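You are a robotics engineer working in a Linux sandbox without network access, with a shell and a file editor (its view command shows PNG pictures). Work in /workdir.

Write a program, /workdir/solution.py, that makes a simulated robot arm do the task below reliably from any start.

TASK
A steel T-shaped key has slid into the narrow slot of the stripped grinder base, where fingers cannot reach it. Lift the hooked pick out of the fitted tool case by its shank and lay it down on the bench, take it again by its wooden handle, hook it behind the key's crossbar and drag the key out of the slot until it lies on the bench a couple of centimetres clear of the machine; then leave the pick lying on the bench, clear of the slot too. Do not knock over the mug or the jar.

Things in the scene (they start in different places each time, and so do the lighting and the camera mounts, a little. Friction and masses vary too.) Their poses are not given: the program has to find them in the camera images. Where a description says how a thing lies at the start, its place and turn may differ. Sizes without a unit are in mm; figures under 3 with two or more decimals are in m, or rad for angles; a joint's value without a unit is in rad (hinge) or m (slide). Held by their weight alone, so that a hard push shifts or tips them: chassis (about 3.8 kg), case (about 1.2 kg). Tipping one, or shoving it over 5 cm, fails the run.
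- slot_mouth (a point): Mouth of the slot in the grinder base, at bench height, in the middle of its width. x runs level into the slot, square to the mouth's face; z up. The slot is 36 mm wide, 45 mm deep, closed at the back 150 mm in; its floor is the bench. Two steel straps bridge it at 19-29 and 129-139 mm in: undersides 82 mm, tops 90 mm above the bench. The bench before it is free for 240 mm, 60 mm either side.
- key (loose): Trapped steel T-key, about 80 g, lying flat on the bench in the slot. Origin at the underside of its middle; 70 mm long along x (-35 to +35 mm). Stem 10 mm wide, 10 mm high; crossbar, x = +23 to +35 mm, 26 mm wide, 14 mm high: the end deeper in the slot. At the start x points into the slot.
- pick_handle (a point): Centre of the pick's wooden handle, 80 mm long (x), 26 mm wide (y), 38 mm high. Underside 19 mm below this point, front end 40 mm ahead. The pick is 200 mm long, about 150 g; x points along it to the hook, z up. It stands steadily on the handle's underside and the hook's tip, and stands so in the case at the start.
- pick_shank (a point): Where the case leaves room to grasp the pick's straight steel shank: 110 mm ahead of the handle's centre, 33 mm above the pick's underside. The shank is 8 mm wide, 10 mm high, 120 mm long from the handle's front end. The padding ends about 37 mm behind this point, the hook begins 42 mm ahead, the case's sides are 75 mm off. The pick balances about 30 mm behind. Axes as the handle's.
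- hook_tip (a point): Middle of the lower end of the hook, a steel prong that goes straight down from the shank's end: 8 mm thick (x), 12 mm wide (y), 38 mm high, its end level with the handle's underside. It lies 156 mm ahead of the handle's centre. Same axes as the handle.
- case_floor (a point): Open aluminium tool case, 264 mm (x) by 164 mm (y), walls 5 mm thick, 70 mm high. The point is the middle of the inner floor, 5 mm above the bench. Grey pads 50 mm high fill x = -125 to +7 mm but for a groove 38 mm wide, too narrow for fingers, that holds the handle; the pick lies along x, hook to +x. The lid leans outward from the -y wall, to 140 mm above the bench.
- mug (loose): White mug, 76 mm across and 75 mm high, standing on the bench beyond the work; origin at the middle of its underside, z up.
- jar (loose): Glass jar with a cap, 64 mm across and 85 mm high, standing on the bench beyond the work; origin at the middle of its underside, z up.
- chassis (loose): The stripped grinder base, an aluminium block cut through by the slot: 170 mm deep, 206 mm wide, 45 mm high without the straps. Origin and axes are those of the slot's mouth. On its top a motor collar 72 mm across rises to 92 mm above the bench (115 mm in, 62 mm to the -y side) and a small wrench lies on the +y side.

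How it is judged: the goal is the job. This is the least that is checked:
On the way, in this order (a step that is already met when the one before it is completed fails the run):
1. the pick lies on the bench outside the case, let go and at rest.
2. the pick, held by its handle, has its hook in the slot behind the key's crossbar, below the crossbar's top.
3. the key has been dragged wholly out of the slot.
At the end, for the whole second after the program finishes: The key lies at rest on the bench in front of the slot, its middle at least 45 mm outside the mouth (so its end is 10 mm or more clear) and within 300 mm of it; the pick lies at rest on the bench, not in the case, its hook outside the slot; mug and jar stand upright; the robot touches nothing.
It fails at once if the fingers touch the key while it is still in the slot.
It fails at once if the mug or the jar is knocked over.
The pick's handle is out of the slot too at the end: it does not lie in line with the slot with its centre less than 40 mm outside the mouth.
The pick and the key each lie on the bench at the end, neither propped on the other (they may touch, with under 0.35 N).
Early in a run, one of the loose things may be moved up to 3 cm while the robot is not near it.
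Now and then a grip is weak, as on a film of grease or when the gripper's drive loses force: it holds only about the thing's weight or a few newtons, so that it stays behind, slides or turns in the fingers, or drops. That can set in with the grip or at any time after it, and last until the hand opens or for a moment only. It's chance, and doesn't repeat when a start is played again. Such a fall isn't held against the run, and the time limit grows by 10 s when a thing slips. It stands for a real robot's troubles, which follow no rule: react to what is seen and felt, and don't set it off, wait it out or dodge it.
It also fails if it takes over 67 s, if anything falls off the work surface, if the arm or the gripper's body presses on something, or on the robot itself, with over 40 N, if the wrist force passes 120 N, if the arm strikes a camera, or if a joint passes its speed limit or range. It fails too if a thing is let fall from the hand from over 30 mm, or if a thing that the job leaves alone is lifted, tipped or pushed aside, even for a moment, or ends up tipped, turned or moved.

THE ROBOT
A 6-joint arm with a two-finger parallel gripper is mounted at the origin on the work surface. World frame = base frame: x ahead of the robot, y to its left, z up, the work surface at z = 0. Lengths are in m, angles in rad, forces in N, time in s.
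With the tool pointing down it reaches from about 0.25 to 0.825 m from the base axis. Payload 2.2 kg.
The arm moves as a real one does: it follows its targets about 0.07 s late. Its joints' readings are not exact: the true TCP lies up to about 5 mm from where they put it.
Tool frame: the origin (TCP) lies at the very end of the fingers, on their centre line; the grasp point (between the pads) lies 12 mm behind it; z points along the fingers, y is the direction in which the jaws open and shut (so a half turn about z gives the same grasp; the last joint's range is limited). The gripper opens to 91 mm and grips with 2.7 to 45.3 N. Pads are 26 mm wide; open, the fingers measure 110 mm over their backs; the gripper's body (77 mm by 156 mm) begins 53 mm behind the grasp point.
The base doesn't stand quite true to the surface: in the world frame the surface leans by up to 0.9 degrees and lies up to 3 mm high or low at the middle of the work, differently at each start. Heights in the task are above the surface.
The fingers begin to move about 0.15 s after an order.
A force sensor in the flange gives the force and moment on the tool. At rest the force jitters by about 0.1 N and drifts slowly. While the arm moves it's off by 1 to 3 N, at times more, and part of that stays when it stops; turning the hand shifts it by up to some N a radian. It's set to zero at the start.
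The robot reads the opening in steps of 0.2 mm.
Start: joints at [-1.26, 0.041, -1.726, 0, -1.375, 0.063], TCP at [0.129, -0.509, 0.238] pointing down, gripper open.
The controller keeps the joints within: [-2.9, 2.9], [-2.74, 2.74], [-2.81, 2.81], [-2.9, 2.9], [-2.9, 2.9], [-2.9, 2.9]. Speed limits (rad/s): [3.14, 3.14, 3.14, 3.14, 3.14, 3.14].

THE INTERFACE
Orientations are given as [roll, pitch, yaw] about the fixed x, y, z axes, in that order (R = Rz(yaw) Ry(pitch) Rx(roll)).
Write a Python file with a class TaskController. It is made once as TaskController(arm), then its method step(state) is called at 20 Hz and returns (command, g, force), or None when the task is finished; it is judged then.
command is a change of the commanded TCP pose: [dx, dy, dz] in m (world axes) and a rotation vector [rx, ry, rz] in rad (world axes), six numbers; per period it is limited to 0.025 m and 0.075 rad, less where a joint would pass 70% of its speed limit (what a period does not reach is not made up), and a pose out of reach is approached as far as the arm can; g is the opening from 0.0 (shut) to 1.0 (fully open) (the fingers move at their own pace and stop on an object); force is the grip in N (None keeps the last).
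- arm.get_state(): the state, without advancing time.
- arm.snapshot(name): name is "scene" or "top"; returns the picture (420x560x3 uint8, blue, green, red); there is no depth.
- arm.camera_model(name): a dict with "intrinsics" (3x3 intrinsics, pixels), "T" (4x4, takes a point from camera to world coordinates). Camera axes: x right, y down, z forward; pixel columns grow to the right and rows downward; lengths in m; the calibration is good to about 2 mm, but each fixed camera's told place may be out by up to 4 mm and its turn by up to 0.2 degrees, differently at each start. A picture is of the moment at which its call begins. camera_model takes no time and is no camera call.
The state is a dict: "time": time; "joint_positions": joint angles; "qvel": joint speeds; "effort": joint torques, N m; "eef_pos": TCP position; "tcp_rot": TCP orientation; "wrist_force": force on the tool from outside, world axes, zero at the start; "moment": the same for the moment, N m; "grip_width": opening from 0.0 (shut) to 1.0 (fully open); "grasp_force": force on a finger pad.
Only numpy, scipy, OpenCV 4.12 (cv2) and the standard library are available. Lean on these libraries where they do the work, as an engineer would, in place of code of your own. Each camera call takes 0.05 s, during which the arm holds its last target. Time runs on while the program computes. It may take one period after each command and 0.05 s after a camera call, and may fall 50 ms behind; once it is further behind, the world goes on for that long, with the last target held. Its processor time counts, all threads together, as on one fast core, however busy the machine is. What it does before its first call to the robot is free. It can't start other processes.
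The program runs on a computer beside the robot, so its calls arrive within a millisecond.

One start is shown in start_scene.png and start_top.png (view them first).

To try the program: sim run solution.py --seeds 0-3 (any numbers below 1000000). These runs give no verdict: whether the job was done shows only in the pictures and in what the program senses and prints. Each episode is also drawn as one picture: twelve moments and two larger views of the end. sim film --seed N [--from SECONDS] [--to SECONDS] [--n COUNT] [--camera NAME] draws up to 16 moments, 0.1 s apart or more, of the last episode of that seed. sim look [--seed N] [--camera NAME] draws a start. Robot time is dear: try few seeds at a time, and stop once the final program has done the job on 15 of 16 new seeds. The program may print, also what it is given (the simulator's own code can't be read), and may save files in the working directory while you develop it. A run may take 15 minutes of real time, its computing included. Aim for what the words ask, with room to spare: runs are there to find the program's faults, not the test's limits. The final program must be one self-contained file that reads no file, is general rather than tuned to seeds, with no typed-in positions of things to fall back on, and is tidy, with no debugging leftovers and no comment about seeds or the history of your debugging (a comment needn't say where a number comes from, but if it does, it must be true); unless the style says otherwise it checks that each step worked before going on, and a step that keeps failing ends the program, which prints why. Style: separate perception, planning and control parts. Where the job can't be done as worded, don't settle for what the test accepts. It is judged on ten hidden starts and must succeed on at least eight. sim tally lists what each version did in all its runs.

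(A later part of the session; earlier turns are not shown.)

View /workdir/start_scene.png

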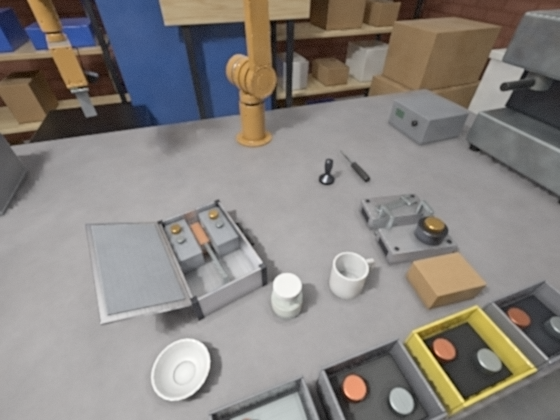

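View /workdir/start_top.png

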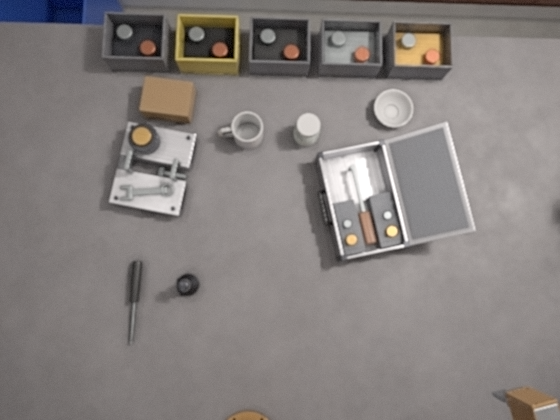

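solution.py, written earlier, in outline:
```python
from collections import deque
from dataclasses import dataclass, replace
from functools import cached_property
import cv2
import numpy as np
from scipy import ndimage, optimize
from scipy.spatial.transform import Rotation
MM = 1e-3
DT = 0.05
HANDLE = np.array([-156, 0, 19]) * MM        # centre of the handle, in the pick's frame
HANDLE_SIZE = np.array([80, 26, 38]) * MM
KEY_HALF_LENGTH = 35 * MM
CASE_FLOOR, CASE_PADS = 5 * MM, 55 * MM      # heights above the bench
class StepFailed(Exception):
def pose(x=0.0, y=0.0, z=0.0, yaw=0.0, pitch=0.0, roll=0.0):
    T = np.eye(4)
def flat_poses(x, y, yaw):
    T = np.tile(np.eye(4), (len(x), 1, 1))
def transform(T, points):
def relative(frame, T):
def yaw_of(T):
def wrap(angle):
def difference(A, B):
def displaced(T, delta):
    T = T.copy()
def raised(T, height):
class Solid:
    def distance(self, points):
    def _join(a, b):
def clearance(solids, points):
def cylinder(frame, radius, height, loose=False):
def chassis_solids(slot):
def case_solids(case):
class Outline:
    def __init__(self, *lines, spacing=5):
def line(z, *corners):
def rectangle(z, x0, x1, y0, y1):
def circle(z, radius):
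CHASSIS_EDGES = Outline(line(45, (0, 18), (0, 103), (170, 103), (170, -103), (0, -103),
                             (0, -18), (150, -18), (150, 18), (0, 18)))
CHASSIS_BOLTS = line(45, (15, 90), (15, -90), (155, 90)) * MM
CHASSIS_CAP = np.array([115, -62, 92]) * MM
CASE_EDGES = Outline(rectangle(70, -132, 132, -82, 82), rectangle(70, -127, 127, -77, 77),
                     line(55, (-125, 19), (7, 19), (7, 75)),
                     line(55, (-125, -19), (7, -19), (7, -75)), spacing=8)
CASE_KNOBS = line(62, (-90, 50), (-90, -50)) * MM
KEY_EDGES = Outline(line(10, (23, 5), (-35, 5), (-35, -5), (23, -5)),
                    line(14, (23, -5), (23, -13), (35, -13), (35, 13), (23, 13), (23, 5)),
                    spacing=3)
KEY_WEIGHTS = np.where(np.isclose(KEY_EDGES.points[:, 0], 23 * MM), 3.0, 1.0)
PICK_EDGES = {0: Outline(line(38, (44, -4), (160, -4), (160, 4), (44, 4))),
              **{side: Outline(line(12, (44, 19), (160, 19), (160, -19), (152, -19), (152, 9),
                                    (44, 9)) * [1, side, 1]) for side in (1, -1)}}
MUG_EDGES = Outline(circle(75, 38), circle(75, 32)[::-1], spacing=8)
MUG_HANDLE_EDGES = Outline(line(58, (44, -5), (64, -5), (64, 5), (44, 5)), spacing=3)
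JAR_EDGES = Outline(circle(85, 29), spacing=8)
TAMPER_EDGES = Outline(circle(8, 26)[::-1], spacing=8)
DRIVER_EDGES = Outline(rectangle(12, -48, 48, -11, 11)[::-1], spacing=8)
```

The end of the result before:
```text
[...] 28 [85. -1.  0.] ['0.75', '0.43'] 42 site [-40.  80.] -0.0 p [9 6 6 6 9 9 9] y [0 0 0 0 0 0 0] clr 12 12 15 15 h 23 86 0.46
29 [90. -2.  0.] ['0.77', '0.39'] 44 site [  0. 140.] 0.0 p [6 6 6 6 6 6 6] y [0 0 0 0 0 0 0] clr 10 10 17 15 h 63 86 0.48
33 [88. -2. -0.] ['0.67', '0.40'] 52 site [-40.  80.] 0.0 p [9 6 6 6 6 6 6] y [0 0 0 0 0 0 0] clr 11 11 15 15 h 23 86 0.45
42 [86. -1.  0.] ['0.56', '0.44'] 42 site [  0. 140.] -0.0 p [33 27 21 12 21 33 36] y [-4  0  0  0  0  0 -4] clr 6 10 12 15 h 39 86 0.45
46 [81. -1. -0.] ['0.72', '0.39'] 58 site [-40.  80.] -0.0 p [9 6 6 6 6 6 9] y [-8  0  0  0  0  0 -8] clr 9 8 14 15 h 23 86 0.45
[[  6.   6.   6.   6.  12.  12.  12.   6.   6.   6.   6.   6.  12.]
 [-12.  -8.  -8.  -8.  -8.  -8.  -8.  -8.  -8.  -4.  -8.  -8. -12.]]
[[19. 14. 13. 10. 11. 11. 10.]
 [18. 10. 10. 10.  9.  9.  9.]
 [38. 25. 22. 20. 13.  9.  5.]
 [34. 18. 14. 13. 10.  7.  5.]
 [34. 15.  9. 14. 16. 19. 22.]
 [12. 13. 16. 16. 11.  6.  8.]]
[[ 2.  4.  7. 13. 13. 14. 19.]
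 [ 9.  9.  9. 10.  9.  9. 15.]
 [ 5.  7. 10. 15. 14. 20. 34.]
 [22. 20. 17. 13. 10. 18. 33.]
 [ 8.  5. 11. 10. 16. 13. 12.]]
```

```bash
cd /workdir; cat > fault.py <<'E'

_Log = TaskController
class TaskController(_Log):
    def note(s, name):
        if name.split()[0] in ('gripped','entry','in'): s.notes.append((s.motion.state['time'],name,None,None)); print('%.2f'%s.motion.state['time'],name)
        else: super().note(name)
    def step(s, st):
        kind,mark,nth,delay=FAULTS[s.h]
        ts=[n[0] for n in s.notes if n[1].split()[0]==mark]
        on=len(ts)>nth and st['time']>ts[nth]+delay and not getattr(s,'over',False)
        if on and kind=='weak': st=dict(st,grasp_force=45.)
        r=super().step(st)
        if on and r is not None:
            if not hasattr(s,'t0'): s.t0=st['time']; print('FAULT',kind,s.t0)
            if kind=='drop':
                s.over=st['time']>s.t0+.3; return r[0],(s.motion.held_width or 0)/.091+.08,r[2]
            s.over=r[1]>0; return r[0],r[1],2.7
        return r
E
echo "FAULTS={'4a788e':('drop','gripped',0,1.25),'32029c':('drop','gripped',0,1.9),'93bf15':('weak','gripped',0,0),'a9627a':('weak','entry',0,.8),'4d8e9f':('weak','gripped',1,0),'938866':('drop','gripped',0,1.6),'11a640':('weak','in',0,.5)}" > ft.py
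cat solution.py tail.py ft.py fault.py > devf.py; sim run devf.py --seeds 0,2,3,4,5,7,8 > r.log; cut -c1-200 r.log
```

```text
seed 0: ran (54.27 s, 1.77 s of it while the program computed)
  peaks (forces smoothed over 0.04 s; joint_speed as a share of its limit): {'wrist_N': 19.57, 'joint_speed': 0.37}
  printed:
    3.65 gripped
    FAULT drop 4.95
    At 5.7 s: the pick slipped out of the fingers.
    5.65 failed w 3.3 [-11.979 -10.644   2.422  -0.33    0.389   0.128]
    {'pick0': '0.82 0.05', 'pick1': '0.52 0.34', 'pick-1': '0.47 0.34', 'key': ['0.73 [57.  3.] 0.03', '0.40 [-14.  22.] -1.10']}
    10.71 gripped
    14.36 entry 0.0
    20.91 laid w 25.8 [ -9.876 -14.71   10.433  -0.459   0.773   0.169]
    At 21.6 s: the hook touched down 10 mm too high.
    21.61 failed w 55.6 [ -8.103 -15.391  -0.648  -0.518   0.28    0.166]
    calib [-1.5 -6.3  1. ] -1.5
    {'pick0': '0.74 0.03', 'pick1': '0.44 0.38', 'pick-1': '0.44 0.38', 'key': ['0.73 [57.  3.] 0.04', '0.41 [-13.  22.] -1.10']}
    26.71 gripped
    29.16 entry -1.0
    35.66 laid w 25.8 [-10.906 -14.962  19.349  -0.284   0.966   0.175]
    At 36.4 s: the hook touched down 10 mm too high.
    36.36 failed w 55.6 [ -7.809 -15.537   0.101  -0.509   0.267   0.166]
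    calib [ 0.2 -3.1 -0.1] 0.3
    {'pick0': '0.77 0.05', 'pick1': '0.35 0.38', 'pick-1': '0.54 0.38', 'key': ['0.72 [56.  3.] 0.05', '0.41 [-13.  22.] -1.14']}
    41.22 gripped
    43.72 entry -1.0
    50.52 laid w 25.8 [-10.022 -14.848  11.423  -0.505   0.827   0.174]
    At 51.2 s: the hook touched down 9 mm too high.
    51.22 failed w 55.6 [ -8.341 -15.726   0.092  -0.519   0.287   0.166]
    Giving up: the steps keep failing.
    saved 4a788e
seed 2: ran (26.99 s, 1.29 s of it while the program computed)
  peaks (forces smoothed over 0.04 s; joint_speed as a share of its limit): {'wrist_N': 12.34, 'joint_speed': 0.42}
  printed:
    3.97 gripped
    FAULT drop 5.9167
    At 6.6 s: the pick slipped out of the fingers.
    6.57 failed w 3.3 [-1.686  3.46  -0.886  0.058 -0.006  0.017]
    {'pick0': '0.73 0.07', 'pick1': '0.26 0.36', 'pick-1': '0.60 0.36', 'key': ['0.71 [54.  3.] -0.01', '0.41 [ -4. -12.] 0.17']}
    12.07 gripped
    14.72 entry -1.0
    18.32 in 0.7
    20.52 dragged w 25.8 [-3.873  2.847 -2.592  0.014 -0.029  0.016]
    22.92 laid w 25.8 [-5.373  3.26  12.545  0.134  0.437  0.024]
    calib [ 0.  -3.8 -0.7] 1.0
    {'pick0': '0.81 0.06', 'pick1': '0.46 0.39', 'pick-1': '0.39 0.39', 'key': ['0.40 [15. -9.] 0.04', '0.73 [-59.  -2.] 0.01']}
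    Done: the key is out of the slot and the pick lies on the bench.
    saved 32029c
seed 3: ran (22.42 s, 1.52 s of it while the program computed)
  peaks (forces smoothed over 0.04 s; joint_speed as a share of its limit): {'wrist_N': 11.31, 'joint_speed': 0.4}
  printed:
    3.89 gripped
    FAULT weak 3.9417
    At 6.4 s: the pick slipped out of the fingers.
    6.39 failed w 3.5 [-2.968e+00 -1.225e+00 -6.210e-01  2.000e-03  3.400e-02  8.000e-03]
    At 16.1 s: the bench was not felt under the pick.
    16.12 failed w 37.0 [-3.848 -3.353  2.615  0.446 -0.109  0.015]
    {'pick0': '0.54 0.52', 'pick1': '0.83 0.08', 'pick-1': '0.36 0.08', 'key': ['0.71 [55. -0.] 0.03', '0.40 [-17.  32.] -1.04']}
    At 18.4 s: there is no room on the bench to lay the pick down.
    18.42 failed w 61.0 [-4.146e+00 -1.546e+00 -9.690e-01 -4.800e-02  9.100e-02 -4.000e-03]
    {'pick0': '0.53 0.53', 'pick1': '0.82 0.09', 'pick-1': '0.36 0.09', 'key': ['0.72 [55. -0.] 0.03', '0.40 [-16.  31.] -1.10']}
    At 19.8 s: there is no room on the bench to lay the pick down.
    19.79 failed w 61.0 [-2.183e+00 -1.807e+00 -1.864e+00  1.900e-02  4.800e-02  2.000e-03]
    Giving up: the steps keep failing.
    saved 93bf15
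seed 4: ran (41.76 s, 1.71 s of it while the program computed)
  peaks (forces smoothed over 0.04 s; joint_speed as a share of its limit): {'wrist_N': 11.71, 'joint_speed': 0.45}
  printed:
    3.79 gripped
    8.29 laid w 7.7 [ 7.813  1.553 10.469 -0.11  -0.037  0.108]
    calib [ 3.1 -1.9  1.6] 0.6
    {'pick0': '0.63 0.03', 'pick1': '0.47 0.41', 'pick-1': '0.32 0.41', 'key': ['0.60 [53. -2.] -0.12', '0.38 [  1. -26.] 1.19']}
    14.40 gripped
    16.95 entry -3.0
    FAULT weak 17.8
    20.35 laid w 26.1 [ 8.399  2.842  6.03   0.09  -0.165  0.118]
    At 21.1 s: the hook drooped or caught on its way in.
    21.05 failed w 55.9 [ 8.348  3.126  0.472  0.102 -0.252  0.1  ]
    calib [ 1.5 -2.   0.5] 0.6
    {'pick0': '0.62 0.02', 'pick1': '0.43 0.42', 'pick-1': '0.33 0.42', 'key': ['0.59 [53. -2.] -0.09', '0.32 [-4. 14.] -0.78']}
    26.45 gripped
    28.95 entry -3.0
    32.70 in -3.3
    34.90 dragged w 25.8 [ 8.134  3.08  -1.442  0.158 -0.256  0.13 ]
    37.40 laid w 25.8 [ 6.9840e+00  2.9090e+00  1.1176e+01 -8.0000e-03  2.4500e-01  1.2200e-01]
    calib [ 0.2 -1.8  0.5] -0.4
    {'pick0': '0.63 0.02', 'pick1': '0.46 0.42', 'pick-1': '0.31 0.42', 'key': ['0.31 [21. -5.] 0.00', '0.60 [-65.  -2.] -0.02']}
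    Done: the key is out of the slot and the pick lies on the bench.
    saved a9627a
seed 5: ran (63.0 s, 2.75 s of it while the program computed)
  peaks (forces smoothed over 0.04 s; joint_speed as a share of its limit): {'wrist_N': 12.4, 'joint_speed': 0.42}
  printed:
    3.98 gripped
    8.38 laid w 7.7 [ 1.756e+00 -8.840e+00  6.377e+00 -2.220e-01  6.000e-03  3.200e-01]
    calib [-0.7 -4.8 -3.1] 1.0
    {'pick0': '0.72 0.07', 'pick1': '0.29 0.48', 'pick-1': '0.49 0.48', 'key': ['0.68 [45.  1.] -0.03', '0.45 [-15. -33.] 1.02']}
    14.54 gripped
    FAULT weak 14.5917
    19.89 laid w 26.0 [ 1.194 -7.395  5.132 -0.461  0.069  0.28 ]
    At 20.6 s: the hook does not feel the bench: the pick is loose in the fingers.
    20.59 failed w 55.8 [ 1.985 -7.689  0.448 -0.463 -0.088  0.292]
    calib [ 0.6 -4.2 -1.3] 0.8
    {'pick0': '0.73 0.06', 'pick1': '0.33 0.47', 'pick-1': '0.46 0.47', 'key': ['0.68 [45.  1.] -0.03', '0.45 [-16. -34.] 1.01']}
    26.12 gripped
    28.77 entry -2.0
    34.17 laid w 25.8 [ 0.264 -6.523 12.744 -0.436  0.394  0.266]
    At 34.9 s: the hook drooped or caught on its way in.
    34.88 failed w 55.6 [ 1.916 -6.974  0.364 -0.417 -0.09   0.263]
    calib [-0.5 -4.2  1. ] -0.3
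    {'pick0': '0.74 0.05', 'pick1': '0.31 0.46', 'pick-1': '0.50 0.46', 'key': ['0.68 [45.  1.] -0.03', '0.45 [-16. -33.] 1.03']}
    40.42 gripped
    At 41.0 s: the pick slipped out of the fingers.
    40.98 failed w 10.9 [ 2.823 -8.68   0.462 -0.434 -0.067  0.293]
    {'pick0': '0.76 0.09', 'pick1': '0.36 0.50', 'pick-1': '0.60 0.50', 'key': ['0.67 [45.  1.] -0.04', '0.45 [-16. -32.] 1.01']}
    47.09 gripped
    49.94 entry -2.0
    53.59 in -1.3
    55.69 dragged w 25.8 [ 1.306 -5.692 -0.612 -0.259 -0.057  0.254]
    58.59 laid w 25.8 [-0.227 -7.08  12.24  -0.396  0.407  0.268]
    calib [-0.3 -4.1  1. ] -0.3
    {'pick0': '0.74 0.05', 'pick1': '0.30 0.46', 'pick-1': '0.51 0.46', 'key': ['0.51 [86. -7.] -0.08', '0.68 [-62.  -1.] -0.02']}
    Done: the key is out of the slot and the pick lies on the bench.
    saved 4d8e9f
seed 7: ran (27.34 s, 1.19 s of it while the program computed)
  peaks (forces smoothed over 0.04 s; joint_speed as a share of its limit): {'wrist_N': 11.35, 'joint_speed': 0.39}
  printed:
    3.89 gripped
    FAULT drop 5.5417
    At 6.2 s: the pick slipped out of the fingers.
    6.19 failed w 3.3 [-6.167 -0.704  0.135  0.01   0.151  0.085]
    {'pick0': '0.62 0.04', 'pick1': '0.45 0.44', 'pick-1': '0.29 0.44', 'key': ['0.70 [48.  1.] 0.07', '0.40 [ -5. -17.] 1.02']}
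    11.50 gripped
    15.10 entry 3.0
    18.65 in 4.7
    20.75 dragged w 25.8 [-5.859 -0.822 -0.844  0.027  0.144  0.07 ]
    23.05 laid w 25.8 [-9.001 -1.913 11.613 -0.048  0.548  0.092]
    calib [ 1.6 -1.  -3.1] -0.5
    {'pick0': '0.77 0.02', 'pick1': '0.39 0.40', 'pick-1': '0.42 0.40', 'key': ['0.28 [95. -0.] 0.14', '0.72 [-60.  -1.] 0.00']}
    Done: the key is out of the slot and the pick lies on the bench.
    saved 938866
seed 8: ran (30.79 s, 1.24 s of it while the program computed)
  peaks (forces smoothed over 0.04 s; joint_speed as a share of its limit): {'wrist_N': 9.02, 'joint_speed': 0.32}
  printed:
    3.81 gripped
    8.91 laid w 7.7 [ 8.004 11.316  9.022  0.255  0.296  0.067]
    calib [-1.6 -4.   0.5] 0.7
    {'pick0': '0.88 0.05', 'pick1': '0.44 0.38', 'pick-1': '0.45 0.38', 'key': ['0.74 [58.  0.] 0.01', '0.31 [-9. 22.] -1.05']}
    15.03 gripped
    17.57 entry -2.0
    21.32 in -2.3
    FAULT weak 21.875
    23.57 dragged w 26.0 [ 8.908 11.977 -0.579  0.2    0.029  0.035]
    26.38 laid w 26.1 [ 9.796 11.323  4.986  0.026  0.113  0.041]
    calib [-0.3 -3.3 -0.7] 1.1
    {'pick0': '0.77 0.07', 'pick1': '0.41 0.38', 'pick-1': '0.41 0.38', 'key': ['0.27 [ 7. -5.] -0.00', '0.80 [-75.  -1.] 0.08']}
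    Done: the key is out of the slot and the pick lies on the bench.
    saved 11a640
seed 0 drawn, picture: /workdir/pics/film_67_0.png
seed 2 drawn, picture: /workdir/pics/film_67_2.png
seed 3 drawn, picture: /workdir/pics/film_67_3.png
seed 4 drawn, picture: /workdir/pics/film_67_4.png
seed 5 drawn, picture: /workdir/pics/film_67_5.png
seed 7 drawn, picture: /workdir/pics/film_67_7.png
seed 8 drawn, picture: /workdir/pics/film_67_8.png
7 run
```

```bash
cd /workdir; sed -i "s/;crops(sys.argv.*//" show.py; python3 show.py 4a788e 26 37; cp a.png c.png; python3 show.py 4d8e9f 28 43
```

View /workdir/c.png

View /workdir/a.png

View /workdir/pics/film_67_3.png

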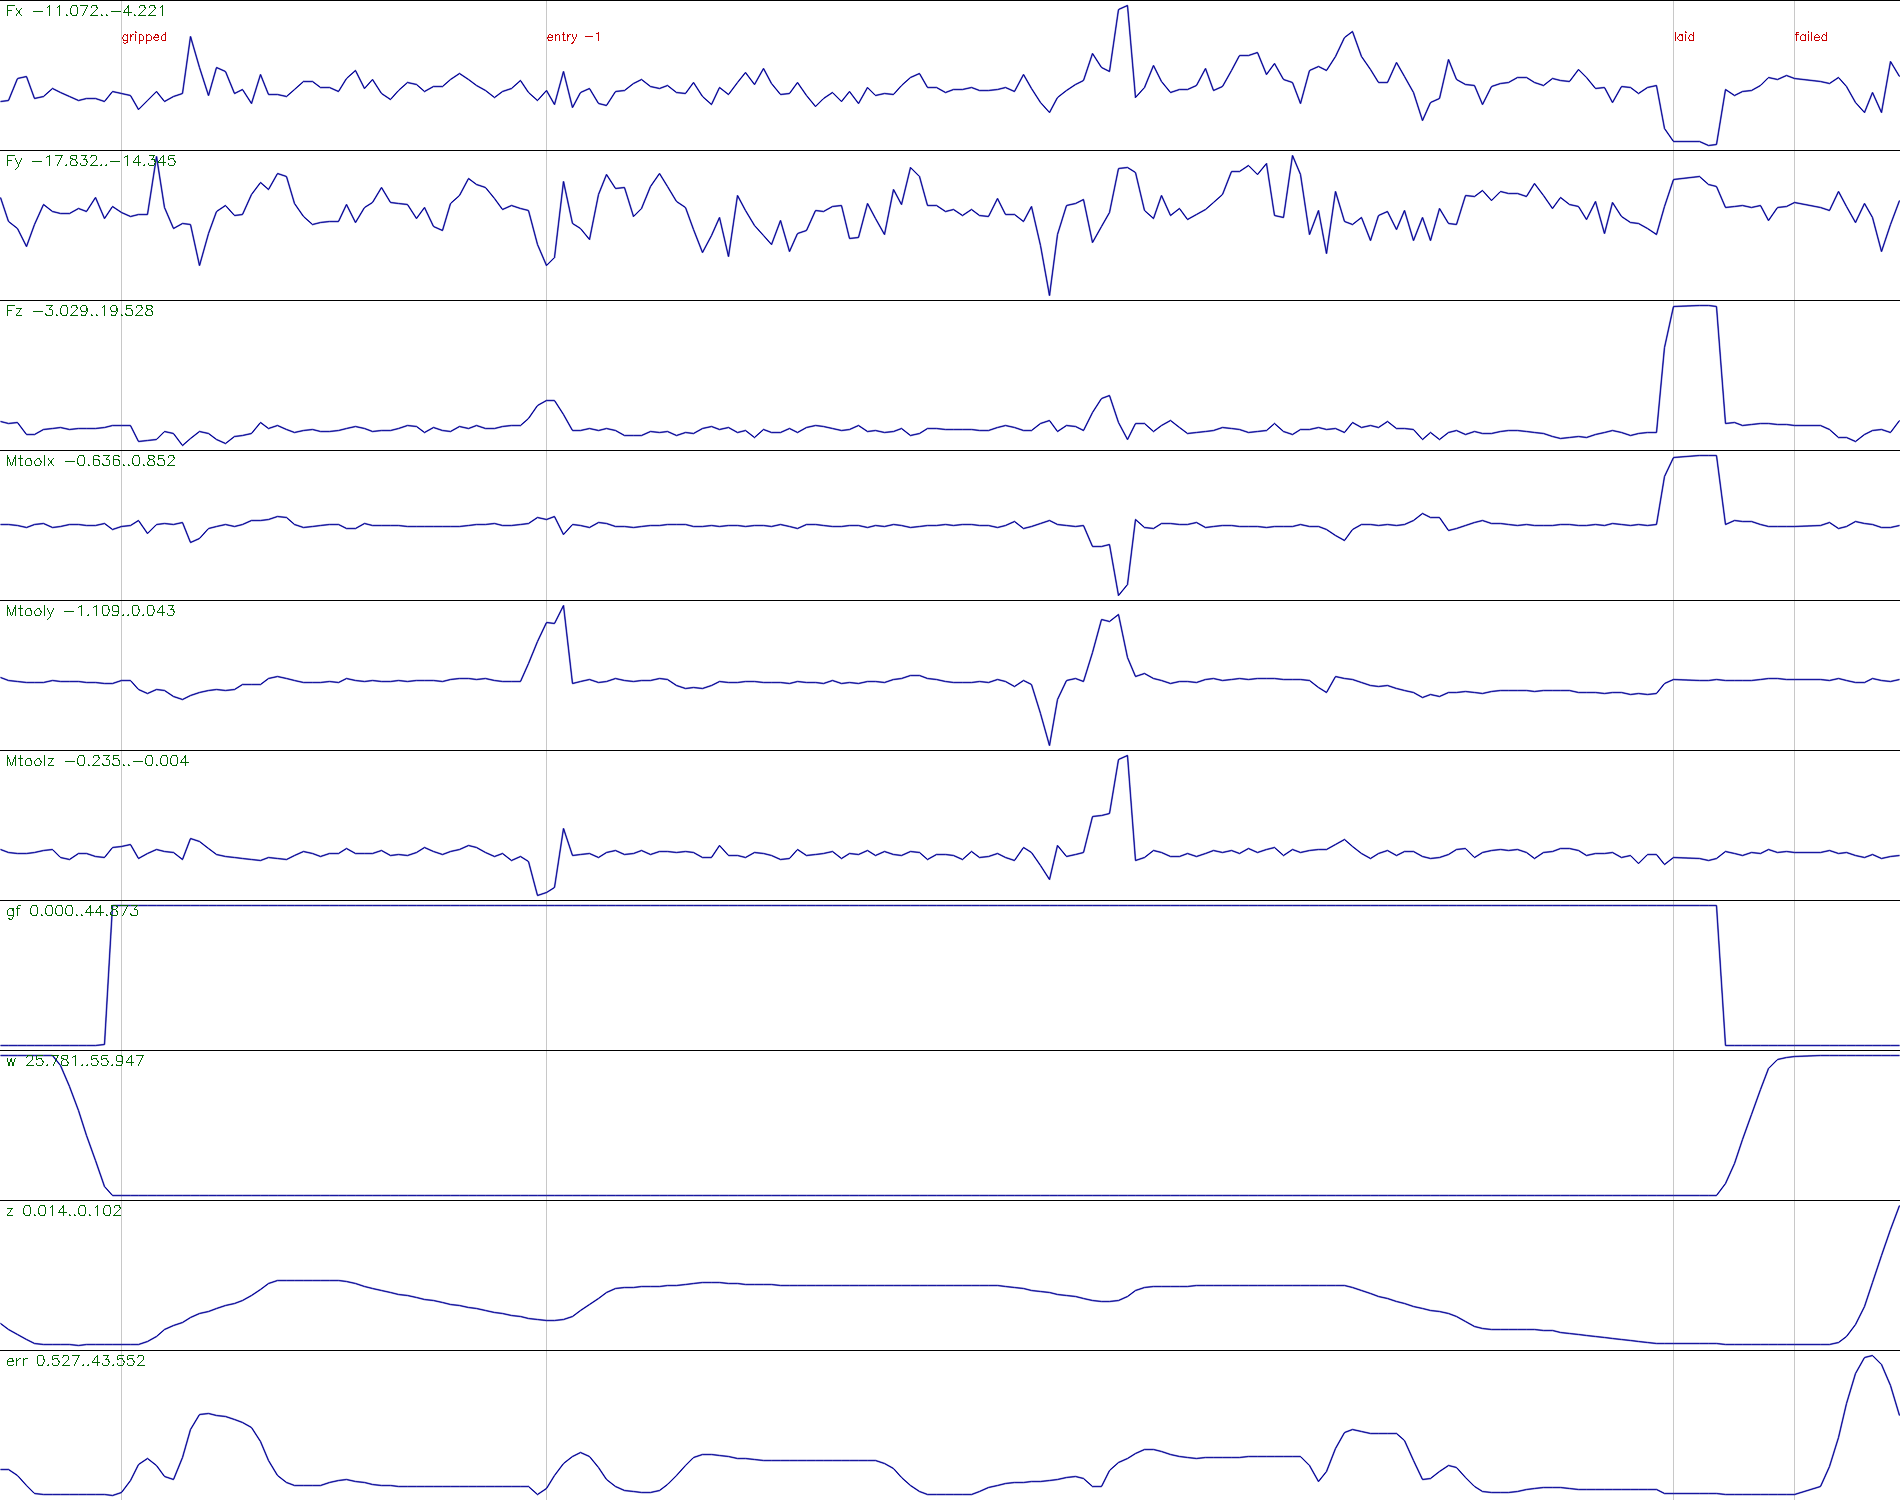

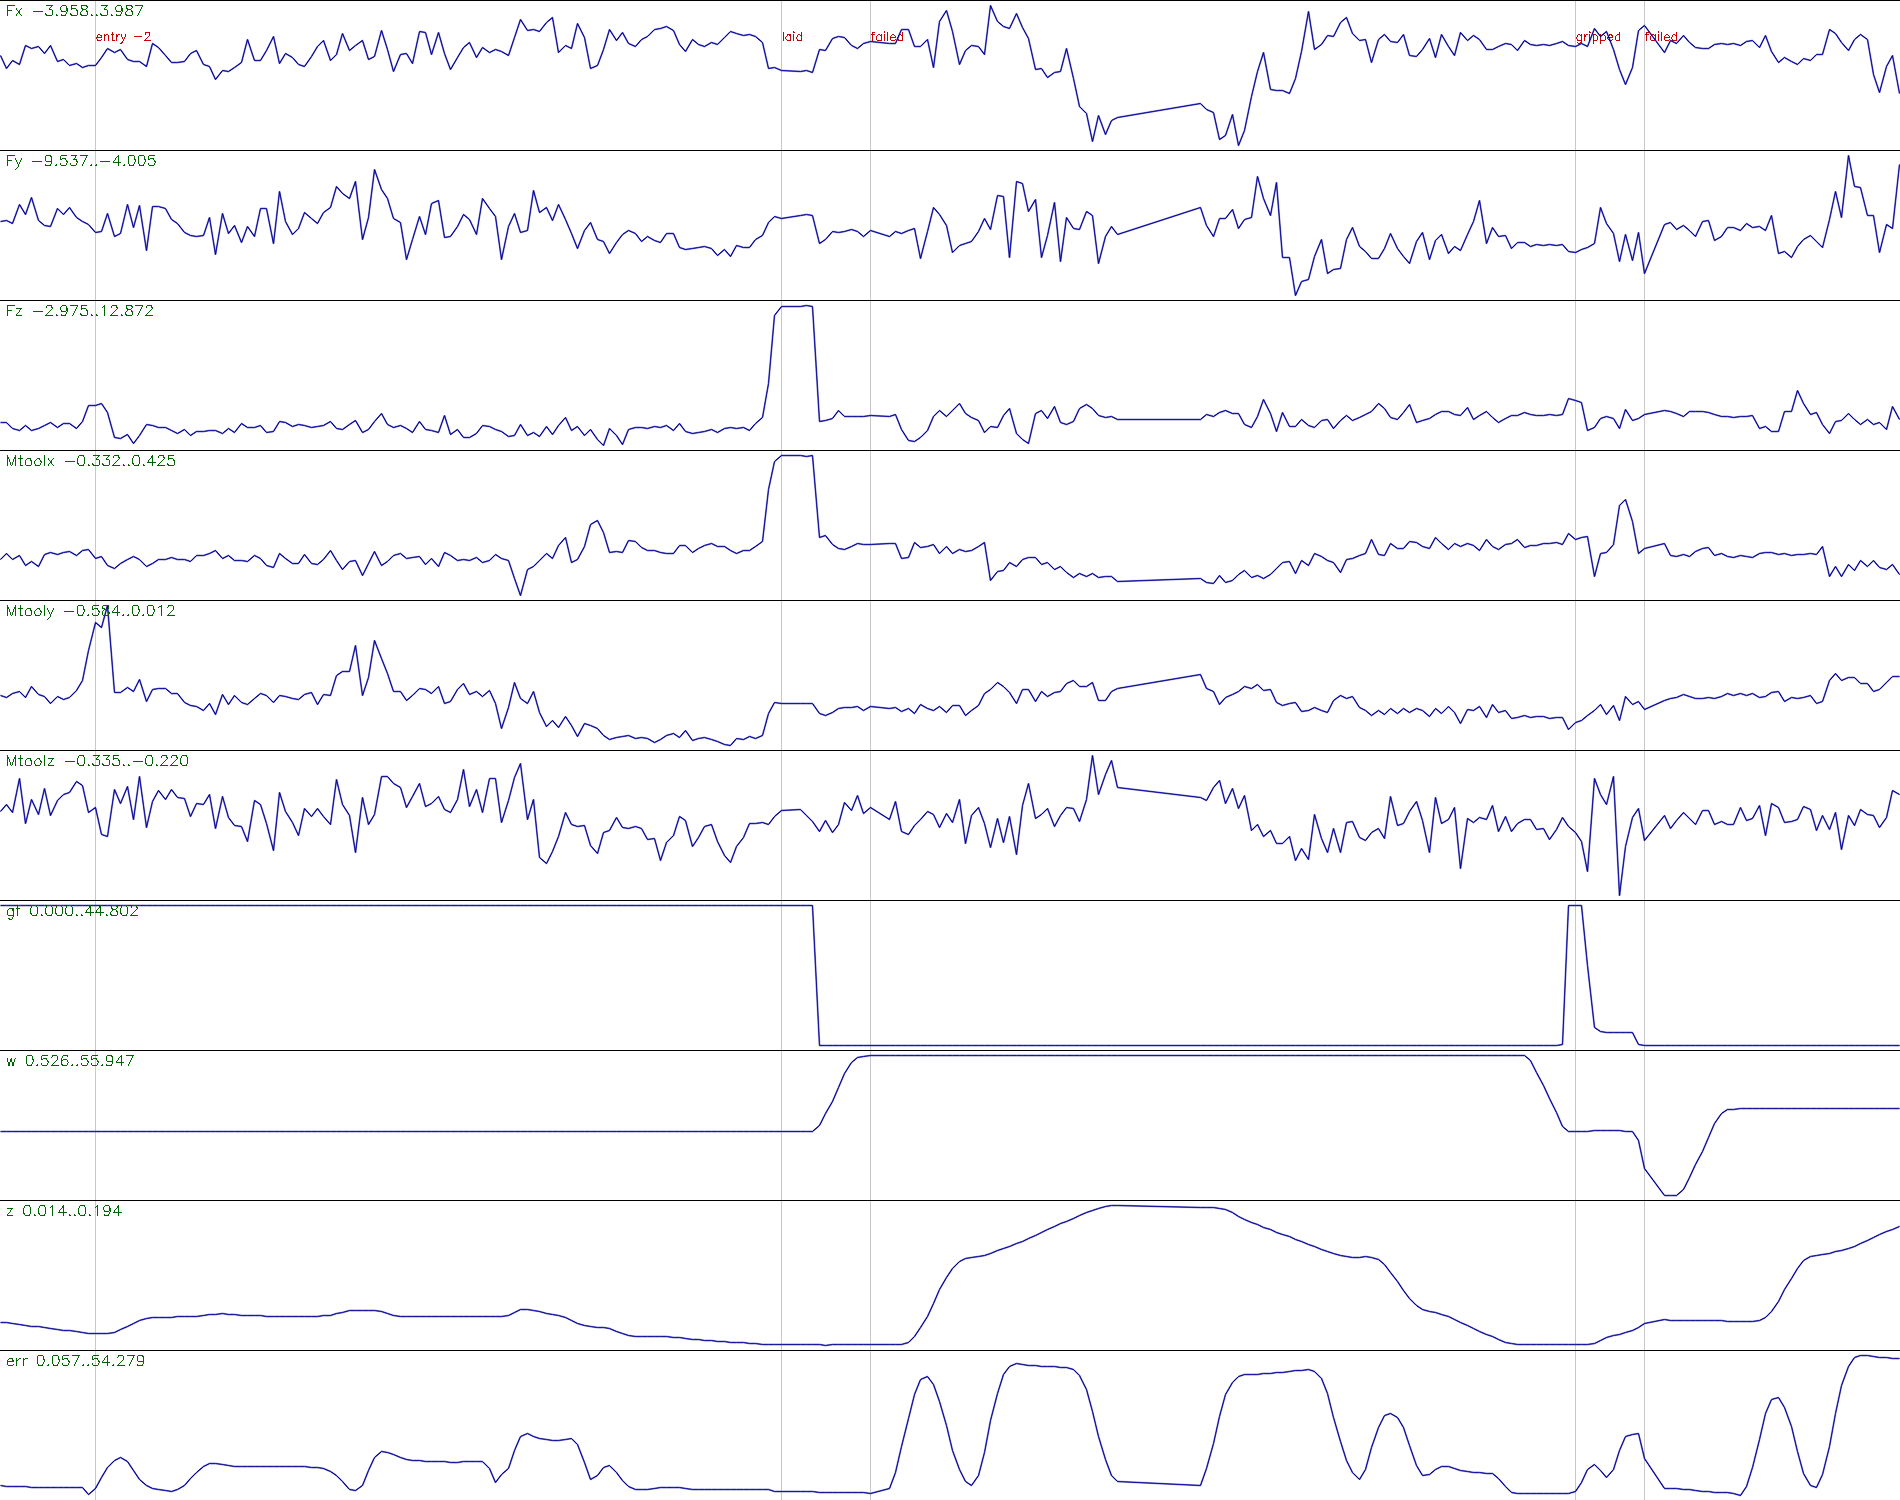

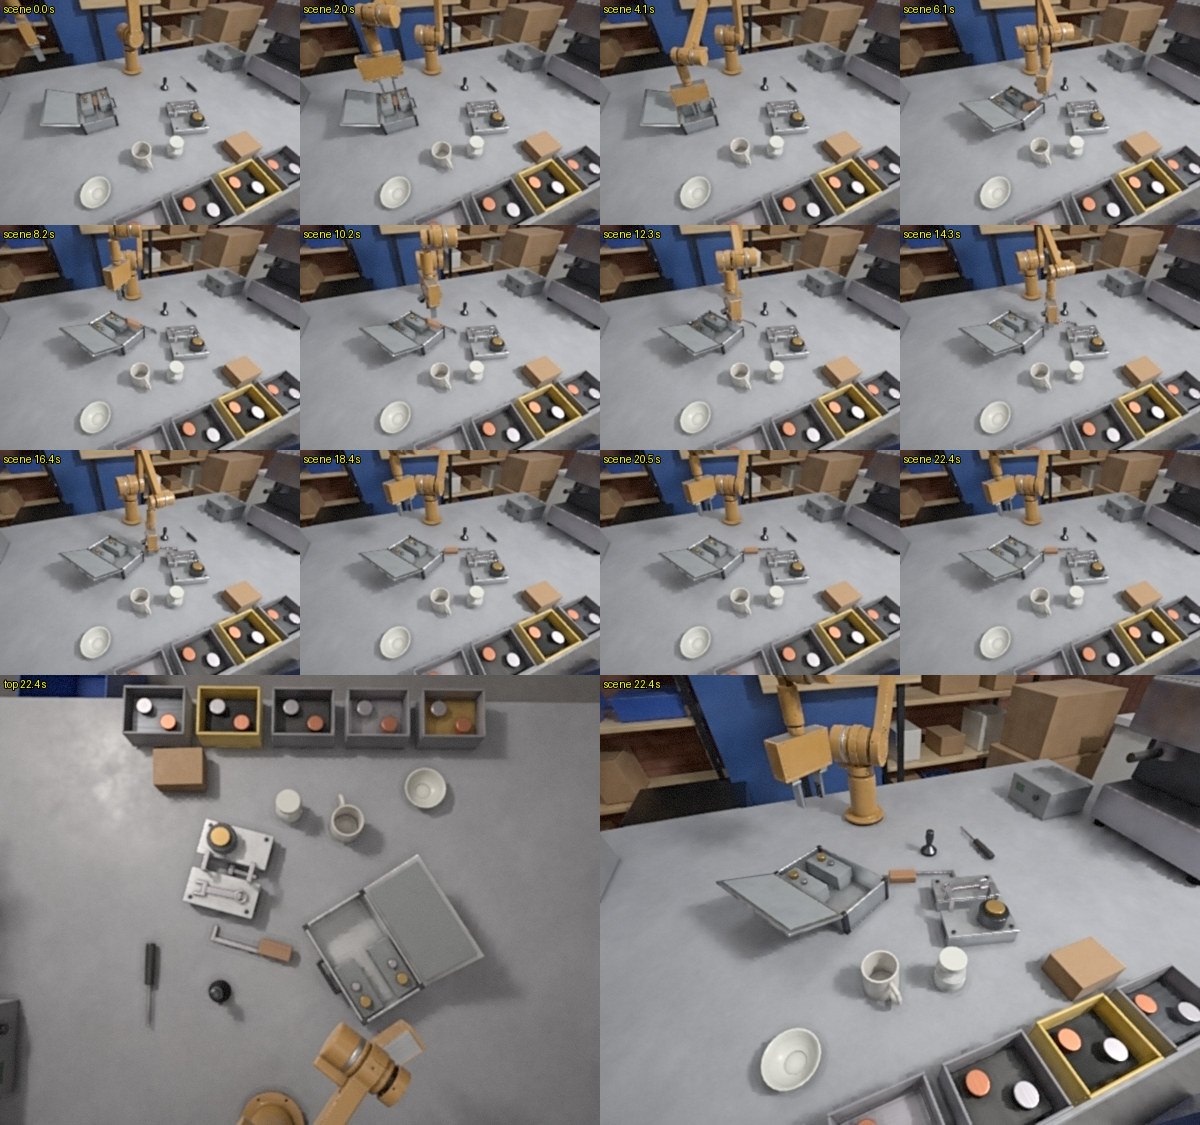

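```bash
cd /workdir; python3 show.py 93bf15 3.5 16.5; sim film --seed 0 --from 30.5 --to 33 --n 6 --camera scene; python3 - <<'E'
from solution import *
import pickle
R=pickle.load(open('data/run_4a788e.pkl','rb'))
for v in R['views']:
    s=find_chassis(View([v[2]],v[3]));print(v[0],s[:2,3],yaw_of(s))
for st,T in R['log']:
    if 31.5<st['time']<32.7:
        p=relative(s,T@np.linalg.inv(HANDLE_GRIP));print('%.2f'%st['time'],np.round(p[:3,3]*1e3),Rotation.from_matrix(p[:3,:3]).as_euler('xyz',degrees=True).round(1),st['wrist_force'].round(1),st['joint_positions'].round(2))
E
```

View /workdir/a.png

View /workdir/pics/film_67_0.png

```text
picture: /workdir/pics/part_1_0.png
0.0 [0.46038135 0.0955212 ] 1.255841038844463
1.6333 [0.4605156  0.09519389] 1.2561281258616648
7.65 [0.46043379 0.09520963] 1.2556228887652465
23.3583 [0.4603287  0.09522388] 1.2552033352291039
38.0083 [0.45951538 0.09582411] 1.250518589260224
31.51 [108.   8.  20.] [-0.   6.   0.3] [ -8.4 -15.7  -0.5] [ 0.26  0.06 -2.11 -0.1  -1.03 -0.94]
31.56 [108.   8.  20.] [-0.   6.   0.3] [ -8.3 -15.9  -0.5] [ 0.26  0.06 -2.11 -0.1  -1.03 -0.94]
31.61 [108.   8.  20.] [-0.   6.   0.3] [ -8.3 -15.7  -0.5] [ 0.26  0.06 -2.11 -0.1  -1.03 -0.94]
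31.66 [108.   8.  19.] [-0.   6.   0.3] [ -8.4 -15.8  -0.7] [ 0.26  0.06 -2.11 -0.1  -1.03 -0.94]
31.71 [108.   8.  18.] [-0.   6.   0.3] [ -8.4 -15.9  -0.7] [ 0.26  0.06 -2.11 -0.1  -1.03 -0.94]
31.76 [108.   8.  18.] [-0.   6.   0.3] [ -8.4 -15.4  -0.3] [ 0.26  0.06 -2.11 -0.1  -1.03 -0.94]
31.81 [108.   8.  17.] [-0.   6.   0.3] [ -8.3 -15.8   0.1] [ 0.26  0.07 -2.11 -0.1  -1.03 -0.94]
31.86 [108.   8.  16.] [-0.   6.   0.3] [ -8.4 -15.8  -0.2] [ 0.26  0.07 -2.11 -0.1  -1.03 -0.94]
31.91 [108.   8.  15.] [-0.   6.   0.3] [ -7.6 -16.   -0.7] [ 0.26  0.07 -2.11 -0.1  -1.02 -0.94]
31.96 [108.   8.  14.] [-0.   6.   0.3] [ -8.3 -15.6  -0.6] [ 0.26  0.07 -2.11 -0.1  -1.02 -0.94]
32.01 [108.   8.  13.] [-0.   6.   0.3] [ -9.  -16.6   0.4] [ 0.26  0.07 -2.11 -0.1  -1.02 -0.94]
32.06 [108.   8.  12.] [-0.   6.   0.3] [ -9.5 -17.8   0.9] [ 0.26  0.07 -2.11 -0.1  -1.02 -0.94]
32.11 [108.   8.  11.] [-0.   6.   0.3] [ -8.7 -16.3  -0.8] [ 0.26  0.08 -2.11 -0.1  -1.01 -0.94]
32.16 [108.   8.  10.] [-0.   6.   0.3] [ -8.4 -15.6   0.2] [ 0.26  0.08 -2.11 -0.1  -1.01 -0.94]
32.21 [108.   8.   9.] [-0.   6.   0.3] [ -8.1 -15.5  -0.1] [ 0.26  0.08 -2.11 -0.1  -1.01 -0.94]
32.26 [108.   8.   8.] [-0.   6.   0.3] [ -7.9 -15.5  -0.7] [ 0.26  0.08 -2.11 -0.1  -1.01 -0.94]
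32.31 [108.   8.  10.] [-0.   6.   0.3] [ -6.6 -16.5   2.1] [ 0.26  0.08 -2.11 -0.1  -1.   -0.94]
32.36 [108.   8.  13.] [-0.   6.   0.3] [ -7.3 -16.1   4.5] [ 0.26  0.08 -2.11 -0.1  -1.   -0.94]
32.41 [108.   8.  18.] [-0.   6.   0.3] [ -7.5 -15.8   4.9] [ 0.26  0.08 -2.11 -0.1  -1.   -0.94]
32.46 [104.   8.  20.] [-0.   6.   0.3] [ -4.4 -14.7   0.5] [ 0.26  0.08 -2.11 -0.1  -1.   -0.94]
32.51 [99.  8. 20.] [-0.   6.   0.3] [ -4.2 -14.7  -2.2] [ 0.26  0.08 -2.11 -0.1  -1.01 -0.94]
32.56 [93.  8. 20.] [-0.   6.   0.3] [ -8.8 -14.8   0.5] [ 0.25  0.07 -2.11 -0.1  -1.02 -0.95]
32.61 [87.  8. 20.] [-0.   6.   0.3] [ -8.2 -15.7   0.5] [ 0.24  0.06 -2.12 -0.1  -1.02 -0.96]
32.66 [81.  8. 20.] [-0.   6.   0.3] [ -7.2 -15.9  -0.8] [ 0.23  0.05 -2.12 -0.1  -1.02 -0.97]
```

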